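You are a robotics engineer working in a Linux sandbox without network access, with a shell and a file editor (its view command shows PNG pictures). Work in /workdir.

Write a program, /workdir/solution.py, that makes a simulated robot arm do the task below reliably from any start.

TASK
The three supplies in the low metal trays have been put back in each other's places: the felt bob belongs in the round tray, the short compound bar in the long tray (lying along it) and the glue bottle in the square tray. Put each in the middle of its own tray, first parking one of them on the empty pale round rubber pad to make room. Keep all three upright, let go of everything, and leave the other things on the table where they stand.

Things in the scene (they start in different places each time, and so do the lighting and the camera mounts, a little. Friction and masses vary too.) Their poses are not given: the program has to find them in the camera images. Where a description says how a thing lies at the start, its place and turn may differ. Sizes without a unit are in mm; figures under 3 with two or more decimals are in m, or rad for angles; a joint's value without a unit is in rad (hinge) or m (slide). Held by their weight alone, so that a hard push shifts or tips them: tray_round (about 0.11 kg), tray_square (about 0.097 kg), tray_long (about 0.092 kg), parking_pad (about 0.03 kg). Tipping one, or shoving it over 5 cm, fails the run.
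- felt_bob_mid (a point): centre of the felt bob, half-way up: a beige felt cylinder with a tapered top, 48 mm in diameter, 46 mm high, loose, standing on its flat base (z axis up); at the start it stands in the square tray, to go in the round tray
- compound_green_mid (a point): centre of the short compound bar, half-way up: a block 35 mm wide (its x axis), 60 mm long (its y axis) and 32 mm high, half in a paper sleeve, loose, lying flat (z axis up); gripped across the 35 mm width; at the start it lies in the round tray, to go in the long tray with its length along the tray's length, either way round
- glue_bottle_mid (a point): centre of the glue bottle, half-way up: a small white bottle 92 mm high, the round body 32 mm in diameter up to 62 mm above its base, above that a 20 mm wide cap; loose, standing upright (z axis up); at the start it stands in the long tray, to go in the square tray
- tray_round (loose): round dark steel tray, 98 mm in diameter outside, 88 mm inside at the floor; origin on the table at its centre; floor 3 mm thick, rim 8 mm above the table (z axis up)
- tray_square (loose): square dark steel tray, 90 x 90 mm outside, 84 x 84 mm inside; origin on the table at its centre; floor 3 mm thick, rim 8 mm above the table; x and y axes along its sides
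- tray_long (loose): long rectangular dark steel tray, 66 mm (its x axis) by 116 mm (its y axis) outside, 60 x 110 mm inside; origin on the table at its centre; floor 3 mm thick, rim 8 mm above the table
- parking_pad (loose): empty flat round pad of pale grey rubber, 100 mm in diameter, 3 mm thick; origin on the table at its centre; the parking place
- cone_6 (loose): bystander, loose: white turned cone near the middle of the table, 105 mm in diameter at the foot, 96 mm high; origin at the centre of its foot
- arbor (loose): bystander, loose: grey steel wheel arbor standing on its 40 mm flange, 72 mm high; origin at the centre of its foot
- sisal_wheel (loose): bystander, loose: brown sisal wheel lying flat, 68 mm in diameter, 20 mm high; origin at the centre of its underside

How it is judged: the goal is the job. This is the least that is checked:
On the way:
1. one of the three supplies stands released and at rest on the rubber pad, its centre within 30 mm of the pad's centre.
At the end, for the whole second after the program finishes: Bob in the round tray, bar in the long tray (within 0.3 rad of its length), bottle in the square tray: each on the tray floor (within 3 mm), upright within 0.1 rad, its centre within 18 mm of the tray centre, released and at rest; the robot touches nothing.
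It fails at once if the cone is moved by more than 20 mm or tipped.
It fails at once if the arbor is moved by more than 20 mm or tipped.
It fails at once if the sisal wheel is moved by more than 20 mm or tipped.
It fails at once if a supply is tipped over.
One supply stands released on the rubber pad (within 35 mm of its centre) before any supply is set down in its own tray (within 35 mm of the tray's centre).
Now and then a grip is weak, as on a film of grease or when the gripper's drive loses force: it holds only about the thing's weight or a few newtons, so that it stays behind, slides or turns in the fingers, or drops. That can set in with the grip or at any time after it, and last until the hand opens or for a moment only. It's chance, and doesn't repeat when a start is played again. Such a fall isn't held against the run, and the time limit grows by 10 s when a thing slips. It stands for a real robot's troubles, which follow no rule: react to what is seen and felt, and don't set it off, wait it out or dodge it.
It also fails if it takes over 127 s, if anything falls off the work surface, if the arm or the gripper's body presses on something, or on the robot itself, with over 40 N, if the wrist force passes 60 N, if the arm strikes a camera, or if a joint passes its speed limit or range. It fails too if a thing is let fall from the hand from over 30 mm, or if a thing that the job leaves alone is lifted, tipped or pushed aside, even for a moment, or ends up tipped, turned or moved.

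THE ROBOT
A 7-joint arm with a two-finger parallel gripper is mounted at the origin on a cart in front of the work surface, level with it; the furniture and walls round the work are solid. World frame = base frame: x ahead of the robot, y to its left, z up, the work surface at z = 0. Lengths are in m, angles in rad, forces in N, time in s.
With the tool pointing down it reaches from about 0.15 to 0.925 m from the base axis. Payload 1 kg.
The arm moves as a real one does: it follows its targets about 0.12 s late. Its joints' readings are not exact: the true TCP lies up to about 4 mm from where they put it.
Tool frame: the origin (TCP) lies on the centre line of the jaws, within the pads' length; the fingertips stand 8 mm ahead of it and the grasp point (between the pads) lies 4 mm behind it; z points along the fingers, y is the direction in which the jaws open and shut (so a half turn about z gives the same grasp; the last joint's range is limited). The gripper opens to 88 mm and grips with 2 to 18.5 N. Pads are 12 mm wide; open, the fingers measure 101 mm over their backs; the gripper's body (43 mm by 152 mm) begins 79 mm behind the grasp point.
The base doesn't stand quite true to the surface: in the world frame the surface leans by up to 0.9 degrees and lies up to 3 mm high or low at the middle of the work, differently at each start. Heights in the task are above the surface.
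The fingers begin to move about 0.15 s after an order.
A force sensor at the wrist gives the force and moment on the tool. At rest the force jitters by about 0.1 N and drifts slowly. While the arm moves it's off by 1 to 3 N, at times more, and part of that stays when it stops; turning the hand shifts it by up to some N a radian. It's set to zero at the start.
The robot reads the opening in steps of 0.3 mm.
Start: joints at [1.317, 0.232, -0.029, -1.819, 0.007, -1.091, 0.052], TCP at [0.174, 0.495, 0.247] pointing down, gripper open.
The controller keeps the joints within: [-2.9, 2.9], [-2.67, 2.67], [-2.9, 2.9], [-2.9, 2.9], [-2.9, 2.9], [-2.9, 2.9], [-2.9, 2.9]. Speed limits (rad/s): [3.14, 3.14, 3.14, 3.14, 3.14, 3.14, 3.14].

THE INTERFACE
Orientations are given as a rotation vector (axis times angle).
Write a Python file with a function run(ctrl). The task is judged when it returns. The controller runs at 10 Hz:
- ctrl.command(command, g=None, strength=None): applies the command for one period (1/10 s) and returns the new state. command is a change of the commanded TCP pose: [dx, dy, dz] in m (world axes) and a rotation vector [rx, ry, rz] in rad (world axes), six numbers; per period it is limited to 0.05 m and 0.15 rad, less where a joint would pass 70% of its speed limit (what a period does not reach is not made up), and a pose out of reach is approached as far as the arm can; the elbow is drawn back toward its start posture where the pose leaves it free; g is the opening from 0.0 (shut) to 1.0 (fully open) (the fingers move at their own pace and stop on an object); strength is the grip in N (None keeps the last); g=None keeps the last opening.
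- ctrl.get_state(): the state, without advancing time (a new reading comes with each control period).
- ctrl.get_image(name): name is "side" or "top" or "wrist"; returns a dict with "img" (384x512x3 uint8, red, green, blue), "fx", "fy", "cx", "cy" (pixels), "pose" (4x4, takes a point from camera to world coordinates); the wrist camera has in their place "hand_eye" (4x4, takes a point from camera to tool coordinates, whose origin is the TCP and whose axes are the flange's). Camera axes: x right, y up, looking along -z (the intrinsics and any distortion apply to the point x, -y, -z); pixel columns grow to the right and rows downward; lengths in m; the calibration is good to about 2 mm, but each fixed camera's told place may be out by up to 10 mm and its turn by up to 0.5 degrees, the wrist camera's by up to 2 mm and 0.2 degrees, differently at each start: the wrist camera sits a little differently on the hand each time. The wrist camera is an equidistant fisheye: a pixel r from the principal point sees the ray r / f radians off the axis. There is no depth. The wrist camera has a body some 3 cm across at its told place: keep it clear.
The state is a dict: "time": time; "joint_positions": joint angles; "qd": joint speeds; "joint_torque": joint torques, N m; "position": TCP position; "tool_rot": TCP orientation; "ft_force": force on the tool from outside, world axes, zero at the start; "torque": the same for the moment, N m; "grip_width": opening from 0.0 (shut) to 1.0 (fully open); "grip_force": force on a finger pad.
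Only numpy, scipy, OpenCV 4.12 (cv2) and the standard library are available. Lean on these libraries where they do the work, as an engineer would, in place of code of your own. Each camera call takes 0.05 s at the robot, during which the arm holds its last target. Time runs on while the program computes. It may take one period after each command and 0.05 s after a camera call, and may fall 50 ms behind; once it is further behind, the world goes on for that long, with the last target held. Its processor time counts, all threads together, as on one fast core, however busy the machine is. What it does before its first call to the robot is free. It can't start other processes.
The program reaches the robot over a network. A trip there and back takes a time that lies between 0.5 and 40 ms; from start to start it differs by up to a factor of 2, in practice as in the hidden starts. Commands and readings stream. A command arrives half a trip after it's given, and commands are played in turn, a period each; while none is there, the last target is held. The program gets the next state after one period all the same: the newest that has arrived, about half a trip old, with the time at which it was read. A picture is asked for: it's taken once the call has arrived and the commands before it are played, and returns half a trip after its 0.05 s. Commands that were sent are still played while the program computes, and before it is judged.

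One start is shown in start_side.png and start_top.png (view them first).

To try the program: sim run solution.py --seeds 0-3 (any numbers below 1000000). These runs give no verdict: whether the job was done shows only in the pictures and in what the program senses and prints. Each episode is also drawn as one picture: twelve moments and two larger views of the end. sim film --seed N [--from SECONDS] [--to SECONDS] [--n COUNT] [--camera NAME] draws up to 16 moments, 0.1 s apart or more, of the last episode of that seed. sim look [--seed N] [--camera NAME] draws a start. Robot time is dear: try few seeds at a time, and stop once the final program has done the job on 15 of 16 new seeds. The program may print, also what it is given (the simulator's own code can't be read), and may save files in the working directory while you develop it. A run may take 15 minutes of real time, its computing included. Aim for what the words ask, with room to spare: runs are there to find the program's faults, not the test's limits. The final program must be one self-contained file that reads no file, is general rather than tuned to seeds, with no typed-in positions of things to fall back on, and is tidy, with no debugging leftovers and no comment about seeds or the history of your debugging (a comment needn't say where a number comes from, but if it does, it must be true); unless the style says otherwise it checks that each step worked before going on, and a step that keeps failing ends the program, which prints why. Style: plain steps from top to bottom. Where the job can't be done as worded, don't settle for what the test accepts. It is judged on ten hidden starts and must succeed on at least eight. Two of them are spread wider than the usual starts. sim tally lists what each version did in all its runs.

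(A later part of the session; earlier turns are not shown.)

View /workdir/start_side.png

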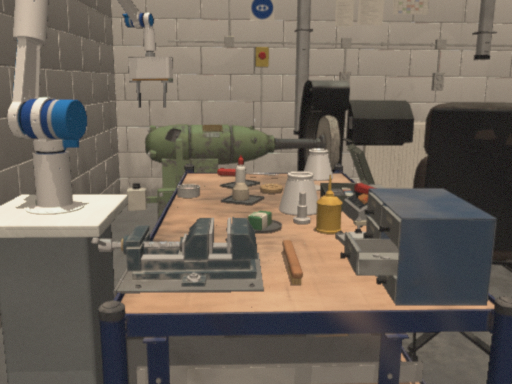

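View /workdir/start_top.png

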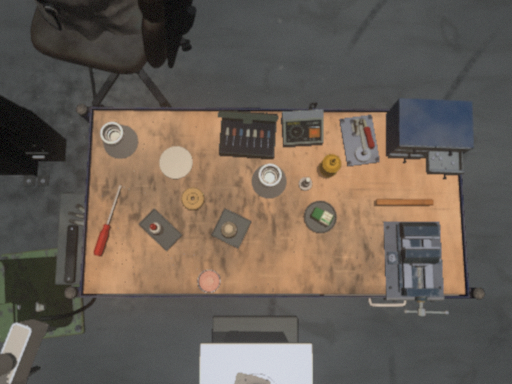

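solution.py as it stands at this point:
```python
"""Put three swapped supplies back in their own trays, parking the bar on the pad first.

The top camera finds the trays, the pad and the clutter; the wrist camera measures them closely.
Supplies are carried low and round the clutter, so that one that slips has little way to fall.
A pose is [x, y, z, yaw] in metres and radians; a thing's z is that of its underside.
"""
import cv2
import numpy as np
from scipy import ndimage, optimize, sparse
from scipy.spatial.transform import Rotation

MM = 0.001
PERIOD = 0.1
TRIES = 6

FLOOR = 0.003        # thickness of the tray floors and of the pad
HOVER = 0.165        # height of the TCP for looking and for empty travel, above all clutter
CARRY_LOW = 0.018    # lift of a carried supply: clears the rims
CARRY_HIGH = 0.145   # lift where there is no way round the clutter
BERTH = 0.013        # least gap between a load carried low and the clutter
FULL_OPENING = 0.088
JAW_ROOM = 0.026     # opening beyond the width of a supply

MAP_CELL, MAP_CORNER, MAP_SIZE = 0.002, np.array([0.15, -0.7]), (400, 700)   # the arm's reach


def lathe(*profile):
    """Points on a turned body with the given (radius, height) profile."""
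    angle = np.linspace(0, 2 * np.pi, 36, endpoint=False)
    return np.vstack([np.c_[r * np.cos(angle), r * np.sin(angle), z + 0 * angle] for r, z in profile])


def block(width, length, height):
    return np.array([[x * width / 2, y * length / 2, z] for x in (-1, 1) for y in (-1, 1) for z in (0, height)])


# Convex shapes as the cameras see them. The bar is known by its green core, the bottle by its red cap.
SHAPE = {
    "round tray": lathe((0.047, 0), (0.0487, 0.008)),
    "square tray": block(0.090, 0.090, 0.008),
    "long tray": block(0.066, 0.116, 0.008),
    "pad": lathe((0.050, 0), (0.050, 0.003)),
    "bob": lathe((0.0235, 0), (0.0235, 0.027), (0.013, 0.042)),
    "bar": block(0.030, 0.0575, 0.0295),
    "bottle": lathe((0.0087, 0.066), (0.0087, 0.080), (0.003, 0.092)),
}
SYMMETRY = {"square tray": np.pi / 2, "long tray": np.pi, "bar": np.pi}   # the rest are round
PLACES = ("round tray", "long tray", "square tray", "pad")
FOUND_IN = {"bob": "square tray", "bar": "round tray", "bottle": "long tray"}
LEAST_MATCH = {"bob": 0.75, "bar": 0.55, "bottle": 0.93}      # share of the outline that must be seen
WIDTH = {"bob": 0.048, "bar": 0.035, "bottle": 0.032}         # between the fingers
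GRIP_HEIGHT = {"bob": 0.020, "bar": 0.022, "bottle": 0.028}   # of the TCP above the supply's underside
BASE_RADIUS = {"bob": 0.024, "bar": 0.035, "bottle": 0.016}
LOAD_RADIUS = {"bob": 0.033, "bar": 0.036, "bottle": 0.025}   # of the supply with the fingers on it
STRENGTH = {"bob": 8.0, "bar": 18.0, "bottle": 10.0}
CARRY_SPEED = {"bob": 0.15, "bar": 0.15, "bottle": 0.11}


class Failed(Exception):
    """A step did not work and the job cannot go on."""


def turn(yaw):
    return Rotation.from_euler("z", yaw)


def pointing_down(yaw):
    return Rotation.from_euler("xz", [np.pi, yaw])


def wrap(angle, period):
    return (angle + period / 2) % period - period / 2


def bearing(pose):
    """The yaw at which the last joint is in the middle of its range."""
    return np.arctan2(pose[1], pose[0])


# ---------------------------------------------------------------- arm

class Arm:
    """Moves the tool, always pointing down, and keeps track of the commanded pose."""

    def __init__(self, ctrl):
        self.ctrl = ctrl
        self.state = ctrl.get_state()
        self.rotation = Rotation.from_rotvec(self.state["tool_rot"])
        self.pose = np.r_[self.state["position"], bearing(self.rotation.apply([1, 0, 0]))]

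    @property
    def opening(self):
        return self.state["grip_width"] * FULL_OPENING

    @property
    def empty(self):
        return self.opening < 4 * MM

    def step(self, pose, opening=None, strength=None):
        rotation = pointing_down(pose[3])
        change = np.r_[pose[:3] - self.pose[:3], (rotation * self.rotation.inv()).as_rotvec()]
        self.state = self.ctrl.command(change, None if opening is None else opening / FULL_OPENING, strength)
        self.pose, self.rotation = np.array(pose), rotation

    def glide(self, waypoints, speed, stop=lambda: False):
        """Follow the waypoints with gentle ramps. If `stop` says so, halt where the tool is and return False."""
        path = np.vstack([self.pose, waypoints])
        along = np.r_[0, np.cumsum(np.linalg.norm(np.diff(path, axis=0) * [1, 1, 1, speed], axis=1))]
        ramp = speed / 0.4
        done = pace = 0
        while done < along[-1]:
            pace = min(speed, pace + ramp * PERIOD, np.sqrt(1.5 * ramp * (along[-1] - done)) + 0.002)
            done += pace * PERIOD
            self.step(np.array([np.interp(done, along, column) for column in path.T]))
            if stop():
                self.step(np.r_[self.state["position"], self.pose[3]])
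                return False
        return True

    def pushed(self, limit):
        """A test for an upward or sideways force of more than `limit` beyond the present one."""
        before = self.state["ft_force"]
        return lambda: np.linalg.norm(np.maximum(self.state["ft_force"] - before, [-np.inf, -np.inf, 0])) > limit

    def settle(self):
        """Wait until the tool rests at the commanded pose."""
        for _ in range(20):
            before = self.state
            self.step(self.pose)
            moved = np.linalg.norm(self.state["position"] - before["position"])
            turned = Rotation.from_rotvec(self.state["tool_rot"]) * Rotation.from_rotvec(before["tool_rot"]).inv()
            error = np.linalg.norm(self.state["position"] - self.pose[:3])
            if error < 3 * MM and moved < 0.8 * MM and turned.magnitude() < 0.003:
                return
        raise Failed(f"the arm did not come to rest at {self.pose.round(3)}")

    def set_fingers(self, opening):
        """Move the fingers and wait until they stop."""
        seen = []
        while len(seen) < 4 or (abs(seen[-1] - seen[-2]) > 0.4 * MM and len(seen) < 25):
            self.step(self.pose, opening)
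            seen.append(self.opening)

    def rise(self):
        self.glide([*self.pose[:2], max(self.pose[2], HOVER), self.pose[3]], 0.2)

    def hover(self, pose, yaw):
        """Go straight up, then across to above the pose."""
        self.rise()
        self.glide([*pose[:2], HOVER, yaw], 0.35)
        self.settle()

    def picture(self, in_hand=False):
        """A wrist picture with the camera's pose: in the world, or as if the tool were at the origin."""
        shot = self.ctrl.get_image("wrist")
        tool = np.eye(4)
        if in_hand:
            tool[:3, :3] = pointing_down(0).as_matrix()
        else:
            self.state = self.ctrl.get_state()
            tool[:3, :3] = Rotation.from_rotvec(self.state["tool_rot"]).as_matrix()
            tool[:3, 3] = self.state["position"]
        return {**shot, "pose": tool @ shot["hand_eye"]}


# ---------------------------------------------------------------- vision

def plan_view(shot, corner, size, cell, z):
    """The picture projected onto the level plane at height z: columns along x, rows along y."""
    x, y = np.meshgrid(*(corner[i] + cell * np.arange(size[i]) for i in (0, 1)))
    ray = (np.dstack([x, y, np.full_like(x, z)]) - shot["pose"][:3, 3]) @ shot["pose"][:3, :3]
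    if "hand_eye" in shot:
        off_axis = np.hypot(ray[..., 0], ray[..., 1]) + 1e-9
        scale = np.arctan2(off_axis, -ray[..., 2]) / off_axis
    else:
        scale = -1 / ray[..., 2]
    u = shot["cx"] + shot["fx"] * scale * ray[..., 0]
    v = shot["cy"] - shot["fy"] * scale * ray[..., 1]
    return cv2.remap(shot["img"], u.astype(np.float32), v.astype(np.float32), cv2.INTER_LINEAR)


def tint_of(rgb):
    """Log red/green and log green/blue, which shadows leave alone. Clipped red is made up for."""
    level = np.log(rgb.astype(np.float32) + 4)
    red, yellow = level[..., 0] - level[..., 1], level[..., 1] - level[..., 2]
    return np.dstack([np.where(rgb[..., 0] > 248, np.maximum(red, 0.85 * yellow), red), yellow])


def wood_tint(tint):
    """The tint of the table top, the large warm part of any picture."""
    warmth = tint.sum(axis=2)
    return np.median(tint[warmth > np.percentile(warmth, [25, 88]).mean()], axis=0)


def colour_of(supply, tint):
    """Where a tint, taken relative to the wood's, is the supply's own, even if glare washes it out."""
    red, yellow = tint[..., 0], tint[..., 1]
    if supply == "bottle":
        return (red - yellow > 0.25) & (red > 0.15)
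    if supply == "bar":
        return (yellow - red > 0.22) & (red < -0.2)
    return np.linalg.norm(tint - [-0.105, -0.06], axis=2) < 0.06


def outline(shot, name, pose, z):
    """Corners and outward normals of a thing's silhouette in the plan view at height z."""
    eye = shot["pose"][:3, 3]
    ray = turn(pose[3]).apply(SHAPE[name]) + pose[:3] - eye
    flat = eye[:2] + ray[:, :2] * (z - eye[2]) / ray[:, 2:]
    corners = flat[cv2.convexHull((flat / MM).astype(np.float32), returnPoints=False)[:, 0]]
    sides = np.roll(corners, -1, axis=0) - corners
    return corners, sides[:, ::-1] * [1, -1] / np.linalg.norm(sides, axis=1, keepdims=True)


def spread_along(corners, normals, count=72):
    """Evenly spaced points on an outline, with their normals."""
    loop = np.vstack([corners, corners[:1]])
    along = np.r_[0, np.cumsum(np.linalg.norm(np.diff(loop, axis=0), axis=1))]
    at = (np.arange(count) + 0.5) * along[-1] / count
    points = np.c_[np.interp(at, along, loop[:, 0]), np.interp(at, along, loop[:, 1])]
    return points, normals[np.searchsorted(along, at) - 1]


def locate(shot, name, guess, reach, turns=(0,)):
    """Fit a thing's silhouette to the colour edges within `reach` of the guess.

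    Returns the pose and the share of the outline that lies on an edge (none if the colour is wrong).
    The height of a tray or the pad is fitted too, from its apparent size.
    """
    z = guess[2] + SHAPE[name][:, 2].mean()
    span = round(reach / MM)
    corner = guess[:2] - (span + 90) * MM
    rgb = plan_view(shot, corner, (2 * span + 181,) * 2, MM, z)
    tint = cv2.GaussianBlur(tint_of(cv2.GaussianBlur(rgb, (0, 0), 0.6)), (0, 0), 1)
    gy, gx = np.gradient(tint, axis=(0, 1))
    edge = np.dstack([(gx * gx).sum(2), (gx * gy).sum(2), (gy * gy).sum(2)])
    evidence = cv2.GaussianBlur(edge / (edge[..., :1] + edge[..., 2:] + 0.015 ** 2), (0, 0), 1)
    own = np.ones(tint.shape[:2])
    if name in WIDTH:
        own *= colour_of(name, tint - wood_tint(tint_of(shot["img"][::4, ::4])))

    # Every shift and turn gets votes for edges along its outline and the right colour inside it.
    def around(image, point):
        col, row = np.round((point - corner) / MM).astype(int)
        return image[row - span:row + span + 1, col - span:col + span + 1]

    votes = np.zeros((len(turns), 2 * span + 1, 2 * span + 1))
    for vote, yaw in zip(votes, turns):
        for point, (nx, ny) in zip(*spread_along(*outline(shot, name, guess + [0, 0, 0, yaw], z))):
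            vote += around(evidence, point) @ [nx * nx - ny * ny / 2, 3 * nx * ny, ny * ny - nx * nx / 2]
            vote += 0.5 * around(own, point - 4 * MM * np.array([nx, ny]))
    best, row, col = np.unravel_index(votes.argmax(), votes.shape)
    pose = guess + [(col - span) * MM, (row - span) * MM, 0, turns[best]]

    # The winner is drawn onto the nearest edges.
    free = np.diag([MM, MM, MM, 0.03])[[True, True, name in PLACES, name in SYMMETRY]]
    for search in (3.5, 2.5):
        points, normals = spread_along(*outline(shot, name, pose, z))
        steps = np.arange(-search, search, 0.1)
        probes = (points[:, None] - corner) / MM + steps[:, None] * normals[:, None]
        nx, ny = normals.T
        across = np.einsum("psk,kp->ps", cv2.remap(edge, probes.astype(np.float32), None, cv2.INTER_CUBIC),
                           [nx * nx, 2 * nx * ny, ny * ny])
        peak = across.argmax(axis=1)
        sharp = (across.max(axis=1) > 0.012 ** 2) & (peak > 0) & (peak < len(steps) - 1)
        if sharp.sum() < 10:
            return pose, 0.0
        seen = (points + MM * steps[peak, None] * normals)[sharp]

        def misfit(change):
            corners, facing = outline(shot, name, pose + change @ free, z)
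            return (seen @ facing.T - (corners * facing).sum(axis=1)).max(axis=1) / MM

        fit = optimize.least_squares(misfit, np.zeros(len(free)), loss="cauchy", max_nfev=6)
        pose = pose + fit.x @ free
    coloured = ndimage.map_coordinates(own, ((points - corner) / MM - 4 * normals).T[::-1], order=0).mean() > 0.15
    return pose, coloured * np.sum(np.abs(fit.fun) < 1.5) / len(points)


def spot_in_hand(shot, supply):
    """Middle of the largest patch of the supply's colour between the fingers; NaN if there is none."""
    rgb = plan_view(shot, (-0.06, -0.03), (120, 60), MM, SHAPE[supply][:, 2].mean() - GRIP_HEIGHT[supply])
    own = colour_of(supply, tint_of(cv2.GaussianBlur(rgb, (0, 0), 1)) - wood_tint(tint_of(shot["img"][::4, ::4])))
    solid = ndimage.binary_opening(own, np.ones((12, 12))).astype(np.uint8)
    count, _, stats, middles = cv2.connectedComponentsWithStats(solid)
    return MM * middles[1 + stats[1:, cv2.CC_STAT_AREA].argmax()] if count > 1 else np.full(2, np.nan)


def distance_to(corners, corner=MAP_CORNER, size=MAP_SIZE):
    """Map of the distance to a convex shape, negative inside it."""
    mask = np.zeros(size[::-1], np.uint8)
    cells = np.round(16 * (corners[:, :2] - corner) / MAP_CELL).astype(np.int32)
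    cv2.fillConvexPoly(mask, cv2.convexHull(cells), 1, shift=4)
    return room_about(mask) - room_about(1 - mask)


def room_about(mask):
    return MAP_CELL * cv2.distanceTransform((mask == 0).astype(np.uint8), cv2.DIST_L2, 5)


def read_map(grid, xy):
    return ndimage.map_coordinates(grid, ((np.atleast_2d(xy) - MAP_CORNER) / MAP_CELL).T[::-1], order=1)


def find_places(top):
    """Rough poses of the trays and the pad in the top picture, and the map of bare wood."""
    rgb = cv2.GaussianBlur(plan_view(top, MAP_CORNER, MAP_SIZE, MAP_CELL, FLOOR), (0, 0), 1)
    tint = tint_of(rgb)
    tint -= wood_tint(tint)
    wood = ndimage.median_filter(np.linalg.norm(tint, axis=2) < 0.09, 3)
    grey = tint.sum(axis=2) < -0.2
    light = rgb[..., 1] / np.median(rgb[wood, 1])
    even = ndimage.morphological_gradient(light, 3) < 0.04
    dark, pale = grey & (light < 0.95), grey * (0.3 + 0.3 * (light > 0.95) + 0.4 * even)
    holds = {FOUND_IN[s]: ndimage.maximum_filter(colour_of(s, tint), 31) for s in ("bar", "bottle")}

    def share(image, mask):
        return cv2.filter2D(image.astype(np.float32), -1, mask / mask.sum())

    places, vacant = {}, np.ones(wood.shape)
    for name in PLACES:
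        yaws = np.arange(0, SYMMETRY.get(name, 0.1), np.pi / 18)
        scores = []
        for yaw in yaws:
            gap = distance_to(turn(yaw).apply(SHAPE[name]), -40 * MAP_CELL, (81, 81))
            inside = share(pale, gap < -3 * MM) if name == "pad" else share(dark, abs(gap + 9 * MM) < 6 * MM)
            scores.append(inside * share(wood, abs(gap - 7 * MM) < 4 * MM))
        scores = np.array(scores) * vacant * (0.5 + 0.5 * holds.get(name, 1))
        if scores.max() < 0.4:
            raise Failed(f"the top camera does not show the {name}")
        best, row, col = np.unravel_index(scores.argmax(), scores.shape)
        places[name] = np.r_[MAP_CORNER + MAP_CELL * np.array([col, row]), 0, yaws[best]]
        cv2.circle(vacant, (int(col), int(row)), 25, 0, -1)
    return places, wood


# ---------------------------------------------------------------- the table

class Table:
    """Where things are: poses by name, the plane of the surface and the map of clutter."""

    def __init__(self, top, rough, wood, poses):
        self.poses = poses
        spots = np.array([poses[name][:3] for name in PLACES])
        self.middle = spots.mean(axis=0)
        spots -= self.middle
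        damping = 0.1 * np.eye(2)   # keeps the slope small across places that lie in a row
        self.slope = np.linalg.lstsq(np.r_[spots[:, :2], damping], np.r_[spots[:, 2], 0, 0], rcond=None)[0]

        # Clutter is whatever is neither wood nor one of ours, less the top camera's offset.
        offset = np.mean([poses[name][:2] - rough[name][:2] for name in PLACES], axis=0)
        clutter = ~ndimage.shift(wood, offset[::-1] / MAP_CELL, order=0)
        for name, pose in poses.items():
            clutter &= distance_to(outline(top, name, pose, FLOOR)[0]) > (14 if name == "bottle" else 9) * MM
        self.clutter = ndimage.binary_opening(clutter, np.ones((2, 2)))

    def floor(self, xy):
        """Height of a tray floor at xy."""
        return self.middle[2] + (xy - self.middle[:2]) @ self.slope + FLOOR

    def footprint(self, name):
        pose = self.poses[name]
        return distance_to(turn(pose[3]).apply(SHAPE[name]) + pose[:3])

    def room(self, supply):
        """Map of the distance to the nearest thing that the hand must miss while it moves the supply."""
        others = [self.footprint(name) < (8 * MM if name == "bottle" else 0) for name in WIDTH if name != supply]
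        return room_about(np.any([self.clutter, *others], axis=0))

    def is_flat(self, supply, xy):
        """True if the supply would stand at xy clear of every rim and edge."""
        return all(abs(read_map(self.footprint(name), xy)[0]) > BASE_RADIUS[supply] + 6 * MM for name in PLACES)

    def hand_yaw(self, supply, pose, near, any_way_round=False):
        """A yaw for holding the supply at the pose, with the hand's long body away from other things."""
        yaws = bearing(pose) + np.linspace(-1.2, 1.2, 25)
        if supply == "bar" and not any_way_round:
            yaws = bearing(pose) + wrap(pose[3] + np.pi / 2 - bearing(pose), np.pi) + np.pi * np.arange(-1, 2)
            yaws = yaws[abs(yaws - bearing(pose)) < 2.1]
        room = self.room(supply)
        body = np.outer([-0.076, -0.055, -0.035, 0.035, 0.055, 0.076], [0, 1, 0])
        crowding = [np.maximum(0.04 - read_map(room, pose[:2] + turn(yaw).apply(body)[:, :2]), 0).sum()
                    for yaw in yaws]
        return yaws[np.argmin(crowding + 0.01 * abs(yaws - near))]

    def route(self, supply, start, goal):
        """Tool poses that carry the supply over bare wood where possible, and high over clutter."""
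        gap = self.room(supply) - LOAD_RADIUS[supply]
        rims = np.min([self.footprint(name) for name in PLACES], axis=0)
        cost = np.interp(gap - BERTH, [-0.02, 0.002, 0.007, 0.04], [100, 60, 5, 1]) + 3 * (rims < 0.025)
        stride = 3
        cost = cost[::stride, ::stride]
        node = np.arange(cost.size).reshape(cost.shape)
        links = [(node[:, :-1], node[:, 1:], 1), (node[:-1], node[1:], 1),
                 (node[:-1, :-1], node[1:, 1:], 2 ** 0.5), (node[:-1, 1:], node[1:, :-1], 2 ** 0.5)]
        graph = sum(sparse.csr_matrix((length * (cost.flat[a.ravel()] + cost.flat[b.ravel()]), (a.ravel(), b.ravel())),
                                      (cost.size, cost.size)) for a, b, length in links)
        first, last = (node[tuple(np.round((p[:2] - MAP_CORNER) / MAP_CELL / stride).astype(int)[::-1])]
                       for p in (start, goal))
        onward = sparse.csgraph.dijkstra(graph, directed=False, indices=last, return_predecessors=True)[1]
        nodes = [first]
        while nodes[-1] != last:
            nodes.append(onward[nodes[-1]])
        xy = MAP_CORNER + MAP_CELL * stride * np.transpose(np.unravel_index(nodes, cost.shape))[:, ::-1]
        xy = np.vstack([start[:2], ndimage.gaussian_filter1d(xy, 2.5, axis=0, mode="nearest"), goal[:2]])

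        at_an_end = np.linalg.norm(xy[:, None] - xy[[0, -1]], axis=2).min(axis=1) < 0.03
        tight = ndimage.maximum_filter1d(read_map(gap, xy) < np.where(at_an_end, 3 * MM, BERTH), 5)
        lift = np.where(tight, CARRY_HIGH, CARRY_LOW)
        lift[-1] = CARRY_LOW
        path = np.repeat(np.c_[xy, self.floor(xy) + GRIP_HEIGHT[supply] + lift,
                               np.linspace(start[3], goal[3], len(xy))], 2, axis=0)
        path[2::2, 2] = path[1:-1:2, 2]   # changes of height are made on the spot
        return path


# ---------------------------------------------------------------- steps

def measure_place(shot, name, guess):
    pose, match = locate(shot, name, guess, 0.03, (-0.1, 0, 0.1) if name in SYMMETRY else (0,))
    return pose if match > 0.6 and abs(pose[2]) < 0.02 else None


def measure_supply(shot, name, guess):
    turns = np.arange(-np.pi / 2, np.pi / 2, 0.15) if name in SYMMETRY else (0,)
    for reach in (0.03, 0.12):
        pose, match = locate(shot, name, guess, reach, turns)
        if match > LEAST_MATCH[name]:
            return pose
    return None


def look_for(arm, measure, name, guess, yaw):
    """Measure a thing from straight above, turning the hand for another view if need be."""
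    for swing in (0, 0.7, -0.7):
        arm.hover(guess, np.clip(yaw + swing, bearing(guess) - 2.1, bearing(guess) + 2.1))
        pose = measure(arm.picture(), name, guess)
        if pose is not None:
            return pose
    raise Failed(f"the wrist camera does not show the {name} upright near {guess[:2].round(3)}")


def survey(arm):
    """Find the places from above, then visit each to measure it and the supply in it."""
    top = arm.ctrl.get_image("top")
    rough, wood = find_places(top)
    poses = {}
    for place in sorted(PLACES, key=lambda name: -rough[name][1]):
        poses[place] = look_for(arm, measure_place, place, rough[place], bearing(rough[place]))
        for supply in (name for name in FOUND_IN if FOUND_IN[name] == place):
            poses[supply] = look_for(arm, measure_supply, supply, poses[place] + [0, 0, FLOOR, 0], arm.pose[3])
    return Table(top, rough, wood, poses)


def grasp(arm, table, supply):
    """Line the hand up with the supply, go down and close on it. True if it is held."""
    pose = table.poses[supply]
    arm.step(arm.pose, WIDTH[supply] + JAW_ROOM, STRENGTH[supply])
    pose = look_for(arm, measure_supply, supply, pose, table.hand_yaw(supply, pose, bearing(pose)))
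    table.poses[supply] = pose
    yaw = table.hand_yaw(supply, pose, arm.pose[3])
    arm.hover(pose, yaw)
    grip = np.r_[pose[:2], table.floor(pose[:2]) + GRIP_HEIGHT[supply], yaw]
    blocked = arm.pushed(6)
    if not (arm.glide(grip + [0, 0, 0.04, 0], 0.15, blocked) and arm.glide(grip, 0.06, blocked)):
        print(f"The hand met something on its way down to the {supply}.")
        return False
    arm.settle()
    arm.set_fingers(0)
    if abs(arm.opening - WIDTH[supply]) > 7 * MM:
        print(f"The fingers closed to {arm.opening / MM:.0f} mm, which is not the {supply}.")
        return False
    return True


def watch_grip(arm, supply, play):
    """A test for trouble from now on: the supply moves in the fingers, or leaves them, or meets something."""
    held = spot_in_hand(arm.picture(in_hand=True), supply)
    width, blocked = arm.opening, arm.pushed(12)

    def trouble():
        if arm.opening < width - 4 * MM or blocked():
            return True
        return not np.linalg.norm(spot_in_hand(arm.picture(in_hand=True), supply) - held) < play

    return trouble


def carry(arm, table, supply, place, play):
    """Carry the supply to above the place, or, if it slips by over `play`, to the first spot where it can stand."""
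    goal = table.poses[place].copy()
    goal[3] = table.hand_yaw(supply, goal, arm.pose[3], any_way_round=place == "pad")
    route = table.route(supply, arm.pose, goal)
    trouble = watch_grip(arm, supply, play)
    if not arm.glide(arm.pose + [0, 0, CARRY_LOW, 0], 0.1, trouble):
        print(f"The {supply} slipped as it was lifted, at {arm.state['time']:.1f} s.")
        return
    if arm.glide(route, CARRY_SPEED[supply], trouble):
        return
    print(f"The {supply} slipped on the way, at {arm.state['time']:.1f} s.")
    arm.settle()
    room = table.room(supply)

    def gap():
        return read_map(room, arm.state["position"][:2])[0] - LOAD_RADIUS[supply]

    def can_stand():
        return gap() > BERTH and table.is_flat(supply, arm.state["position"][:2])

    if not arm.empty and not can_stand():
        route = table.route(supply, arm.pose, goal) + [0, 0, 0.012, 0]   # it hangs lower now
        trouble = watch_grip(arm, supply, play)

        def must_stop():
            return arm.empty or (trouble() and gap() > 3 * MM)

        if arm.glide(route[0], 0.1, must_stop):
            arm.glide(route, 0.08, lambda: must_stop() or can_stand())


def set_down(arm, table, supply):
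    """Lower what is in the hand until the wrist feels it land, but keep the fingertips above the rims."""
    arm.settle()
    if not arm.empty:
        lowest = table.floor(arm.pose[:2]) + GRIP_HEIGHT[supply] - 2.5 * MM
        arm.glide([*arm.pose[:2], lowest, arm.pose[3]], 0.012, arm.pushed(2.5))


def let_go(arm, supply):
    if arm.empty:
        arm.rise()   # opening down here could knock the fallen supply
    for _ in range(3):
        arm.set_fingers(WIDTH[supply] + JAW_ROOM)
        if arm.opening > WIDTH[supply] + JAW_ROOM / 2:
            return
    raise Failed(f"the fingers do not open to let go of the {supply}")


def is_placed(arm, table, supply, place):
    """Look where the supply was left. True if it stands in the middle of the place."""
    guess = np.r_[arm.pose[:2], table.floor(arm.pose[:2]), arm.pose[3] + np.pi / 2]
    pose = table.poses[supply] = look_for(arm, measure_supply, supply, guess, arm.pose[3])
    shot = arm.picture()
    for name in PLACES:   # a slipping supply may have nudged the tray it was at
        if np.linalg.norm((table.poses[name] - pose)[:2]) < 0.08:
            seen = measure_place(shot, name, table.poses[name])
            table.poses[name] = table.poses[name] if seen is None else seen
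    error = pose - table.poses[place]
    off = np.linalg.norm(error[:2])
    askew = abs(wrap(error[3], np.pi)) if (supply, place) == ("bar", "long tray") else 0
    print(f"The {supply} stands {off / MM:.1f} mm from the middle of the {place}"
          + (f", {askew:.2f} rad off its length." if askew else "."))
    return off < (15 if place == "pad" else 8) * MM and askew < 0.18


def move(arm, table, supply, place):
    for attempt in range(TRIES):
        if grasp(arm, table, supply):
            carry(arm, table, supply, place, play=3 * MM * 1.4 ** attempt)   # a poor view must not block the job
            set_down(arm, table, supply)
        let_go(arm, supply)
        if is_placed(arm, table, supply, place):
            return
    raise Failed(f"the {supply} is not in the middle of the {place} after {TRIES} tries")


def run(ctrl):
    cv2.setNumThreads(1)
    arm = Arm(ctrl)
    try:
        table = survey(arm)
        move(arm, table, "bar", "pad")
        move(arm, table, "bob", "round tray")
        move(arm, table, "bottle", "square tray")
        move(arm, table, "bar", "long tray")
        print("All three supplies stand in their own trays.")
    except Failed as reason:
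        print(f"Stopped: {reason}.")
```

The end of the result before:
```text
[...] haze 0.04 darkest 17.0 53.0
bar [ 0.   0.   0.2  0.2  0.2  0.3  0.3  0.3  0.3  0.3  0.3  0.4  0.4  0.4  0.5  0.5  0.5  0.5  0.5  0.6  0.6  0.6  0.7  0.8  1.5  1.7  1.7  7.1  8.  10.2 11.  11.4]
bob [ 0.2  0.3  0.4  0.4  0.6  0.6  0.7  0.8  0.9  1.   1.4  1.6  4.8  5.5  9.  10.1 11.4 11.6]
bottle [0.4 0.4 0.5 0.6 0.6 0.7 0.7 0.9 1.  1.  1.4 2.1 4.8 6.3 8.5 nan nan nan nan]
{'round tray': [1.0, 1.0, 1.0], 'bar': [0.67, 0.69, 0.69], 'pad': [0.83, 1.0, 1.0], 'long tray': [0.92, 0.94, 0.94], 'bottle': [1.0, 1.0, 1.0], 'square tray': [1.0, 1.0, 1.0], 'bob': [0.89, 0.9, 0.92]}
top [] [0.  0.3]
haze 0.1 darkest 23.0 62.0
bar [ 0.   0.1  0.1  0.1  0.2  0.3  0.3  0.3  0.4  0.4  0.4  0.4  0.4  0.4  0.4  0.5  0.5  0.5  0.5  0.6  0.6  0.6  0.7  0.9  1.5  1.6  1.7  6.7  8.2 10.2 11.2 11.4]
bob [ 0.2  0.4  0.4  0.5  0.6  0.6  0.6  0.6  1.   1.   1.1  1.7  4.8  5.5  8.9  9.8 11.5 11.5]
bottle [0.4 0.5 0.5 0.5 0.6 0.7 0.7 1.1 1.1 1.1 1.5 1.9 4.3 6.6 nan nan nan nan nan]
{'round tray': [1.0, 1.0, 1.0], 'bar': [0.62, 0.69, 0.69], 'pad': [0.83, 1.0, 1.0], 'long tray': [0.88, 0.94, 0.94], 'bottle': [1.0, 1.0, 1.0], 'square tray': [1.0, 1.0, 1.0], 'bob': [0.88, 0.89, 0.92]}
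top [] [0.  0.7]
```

```bash
cd /workdir; python3 - <<'E'
s=open('solution.py').read()
a="    solid = ndimage.binary_opening(own, np.ones((12, 12))).astype(np.uint8)\n"
assert a in s
s=s.replace(a,'''    grain = 12 if supply == "bar" else 8   # coarser than the green stripe on the bar's label
    solid = ndimage.binary_opening(own, np.ones((grain, grain))).astype(np.uint8)
''')
open('solution.py','w').write(s)
E
md5sum solution.py; sim run solution.py --seeds 1015 | grep -v drawn; sim run solution.py --seeds 2000-2007 | tee r4.txt | grep -v drawn
```

```text
417b3b979931bc0ca1c7890129b2d694  solution.py
seed 1015: ran (71.54 s, 1.05 s of it while the program computed)
  peaks (forces smoothed over 0.04 s; joint_speed as a share of its limit): {'wrist_N': 7.16, 'joint_speed': 0.25}
  printed:
    The bar stands 0.3 mm from the middle of the pad.
    The bob stands 0.5 mm from the middle of the round tray.
    The bottle stands 1.4 mm from the middle of the square tray.
    The bar stands 1.2 mm from the middle of the long tray, 0.07 rad off its length.
    All three supplies stand in their own trays.
1 run
seed 2000: ran (65.98 s, 1.1 s of it while the program computed)
  peaks (forces smoothed over 0.04 s; joint_speed as a share of its limit): {'wrist_N': 10.78, 'joint_speed': 0.42}
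  printed:
    The bar stands 1.0 mm from the middle of the pad.
    The bob stands 1.6 mm from the middle of the round tray.
    The bottle stands 2.5 mm from the middle of the square tray.
    The bar stands 1.0 mm from the middle of the long tray, 0.01 rad off its length.
    All three supplies stand in their own trays.
seed 2001: ran (77.43 s, 1.12 s of it while the program computed)
  peaks (forces smoothed over 0.04 s; joint_speed as a share of its limit): {'wrist_N': 8.27, 'joint_speed': 0.38}
  printed:
    The bar stands 3.3 mm from the middle of the pad.
    The bob slipped as it was lifted, at 28.8 s.
    The bob stands 579.8 mm from the middle of the round tray.
    The bob stands 3.9 mm from the middle of the round tray.
    The bottle stands 1.3 mm from the middle of the square tray.
    The bar stands 0.7 mm from the middle of the long tray, 0.00 rad off its length.
    All three supplies stand in their own trays.
seed 2002: ran (68.93 s, 1.14 s of it while the program computed)
  peaks (forces smoothed over 0.04 s; joint_speed as a share of its limit): {'wrist_N': 9.91, 'joint_speed': 0.38}
  printed:
    The bar stands 4.1 mm from the middle of the pad.
    The bob stands 3.1 mm from the middle of the round tray.
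    The bottle stands 1.6 mm from the middle of the square tray.
    The bar stands 3.2 mm from the middle of the long tray, 0.01 rad off its length.
    All three supplies stand in their own trays.
seed 2003: ran (64.61 s, 0.94 s of it while the program computed)
  peaks (forces smoothed over 0.04 s; joint_speed as a share of its limit): {'wrist_N': 15.18, 'joint_speed': 0.4}
  printed:
    The bar stands 1.6 mm from the middle of the pad.
    The bob stands 3.4 mm from the middle of the round tray.
    The bottle stands 2.1 mm from the middle of the square tray.
    The bar stands 1.4 mm from the middle of the long tray, 0.02 rad off its length.
    All three supplies stand in their own trays.
seed 2004: ran (69.67 s, 0.99 s of it while the program computed)
  peaks (forces smoothed over 0.04 s; joint_speed as a share of its limit): {'wrist_N': 8.39, 'joint_speed': 0.37}
  printed:
    The bar stands 3.0 mm from the middle of the pad.
    The bob stands 2.1 mm from the middle of the round tray.
    The bottle stands 1.8 mm from the middle of the square tray.
    The bar stands 3.0 mm from the middle of the long tray, 0.01 rad off its length.
    All three supplies stand in their own trays.
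seed 2005: ran (72.89 s, 0.99 s of it while the program computed)
  peaks (forces smoothed over 0.04 s; joint_speed as a share of its limit): {'wrist_N': 9.8, 'joint_speed': 0.34}
  printed:
    The bar stands 1.6 mm from the middle of the pad.
    The bob stands 1.8 mm from the middle of the round tray.
    The bottle stands 1.7 mm from the middle of the square tray.
    The bar stands 0.4 mm from the middle of the long tray, 0.02 rad off its length.
    All three supplies stand in their own trays.
seed 2006: ran (68.57 s, 1.17 s of it while the program computed)
  peaks (forces smoothed over 0.04 s; joint_speed as a share of its limit): {'wrist_N': 9.5, 'joint_speed': 0.38}
  printed:
    The bar stands 1.6 mm from the middle of the pad.
    The bob stands 2.5 mm from the middle of the round tray.
    The bottle stands 2.9 mm from the middle of the square tray.
    The bar stands 3.1 mm from the middle of the long tray, 0.01 rad off its length.
    All three supplies stand in their own trays.
seed 2007: ran (61.76 s, 1.08 s of it while the program computed)
  peaks (forces smoothed over 0.04 s; joint_speed as a share of its limit): {'wrist_N': 6.94, 'joint_speed': 0.23}
  printed:
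    The bar stands 0.9 mm from the middle of the pad.
    The bob stands 0.7 mm from the middle of the round tray.
    The bottle stands 1.8 mm from the middle of the square tray.
    The bar stands 1.7 mm from the middle of the long tray, 0.02 rad off its length.
    All three supplies stand in their own trays.
8 run
```

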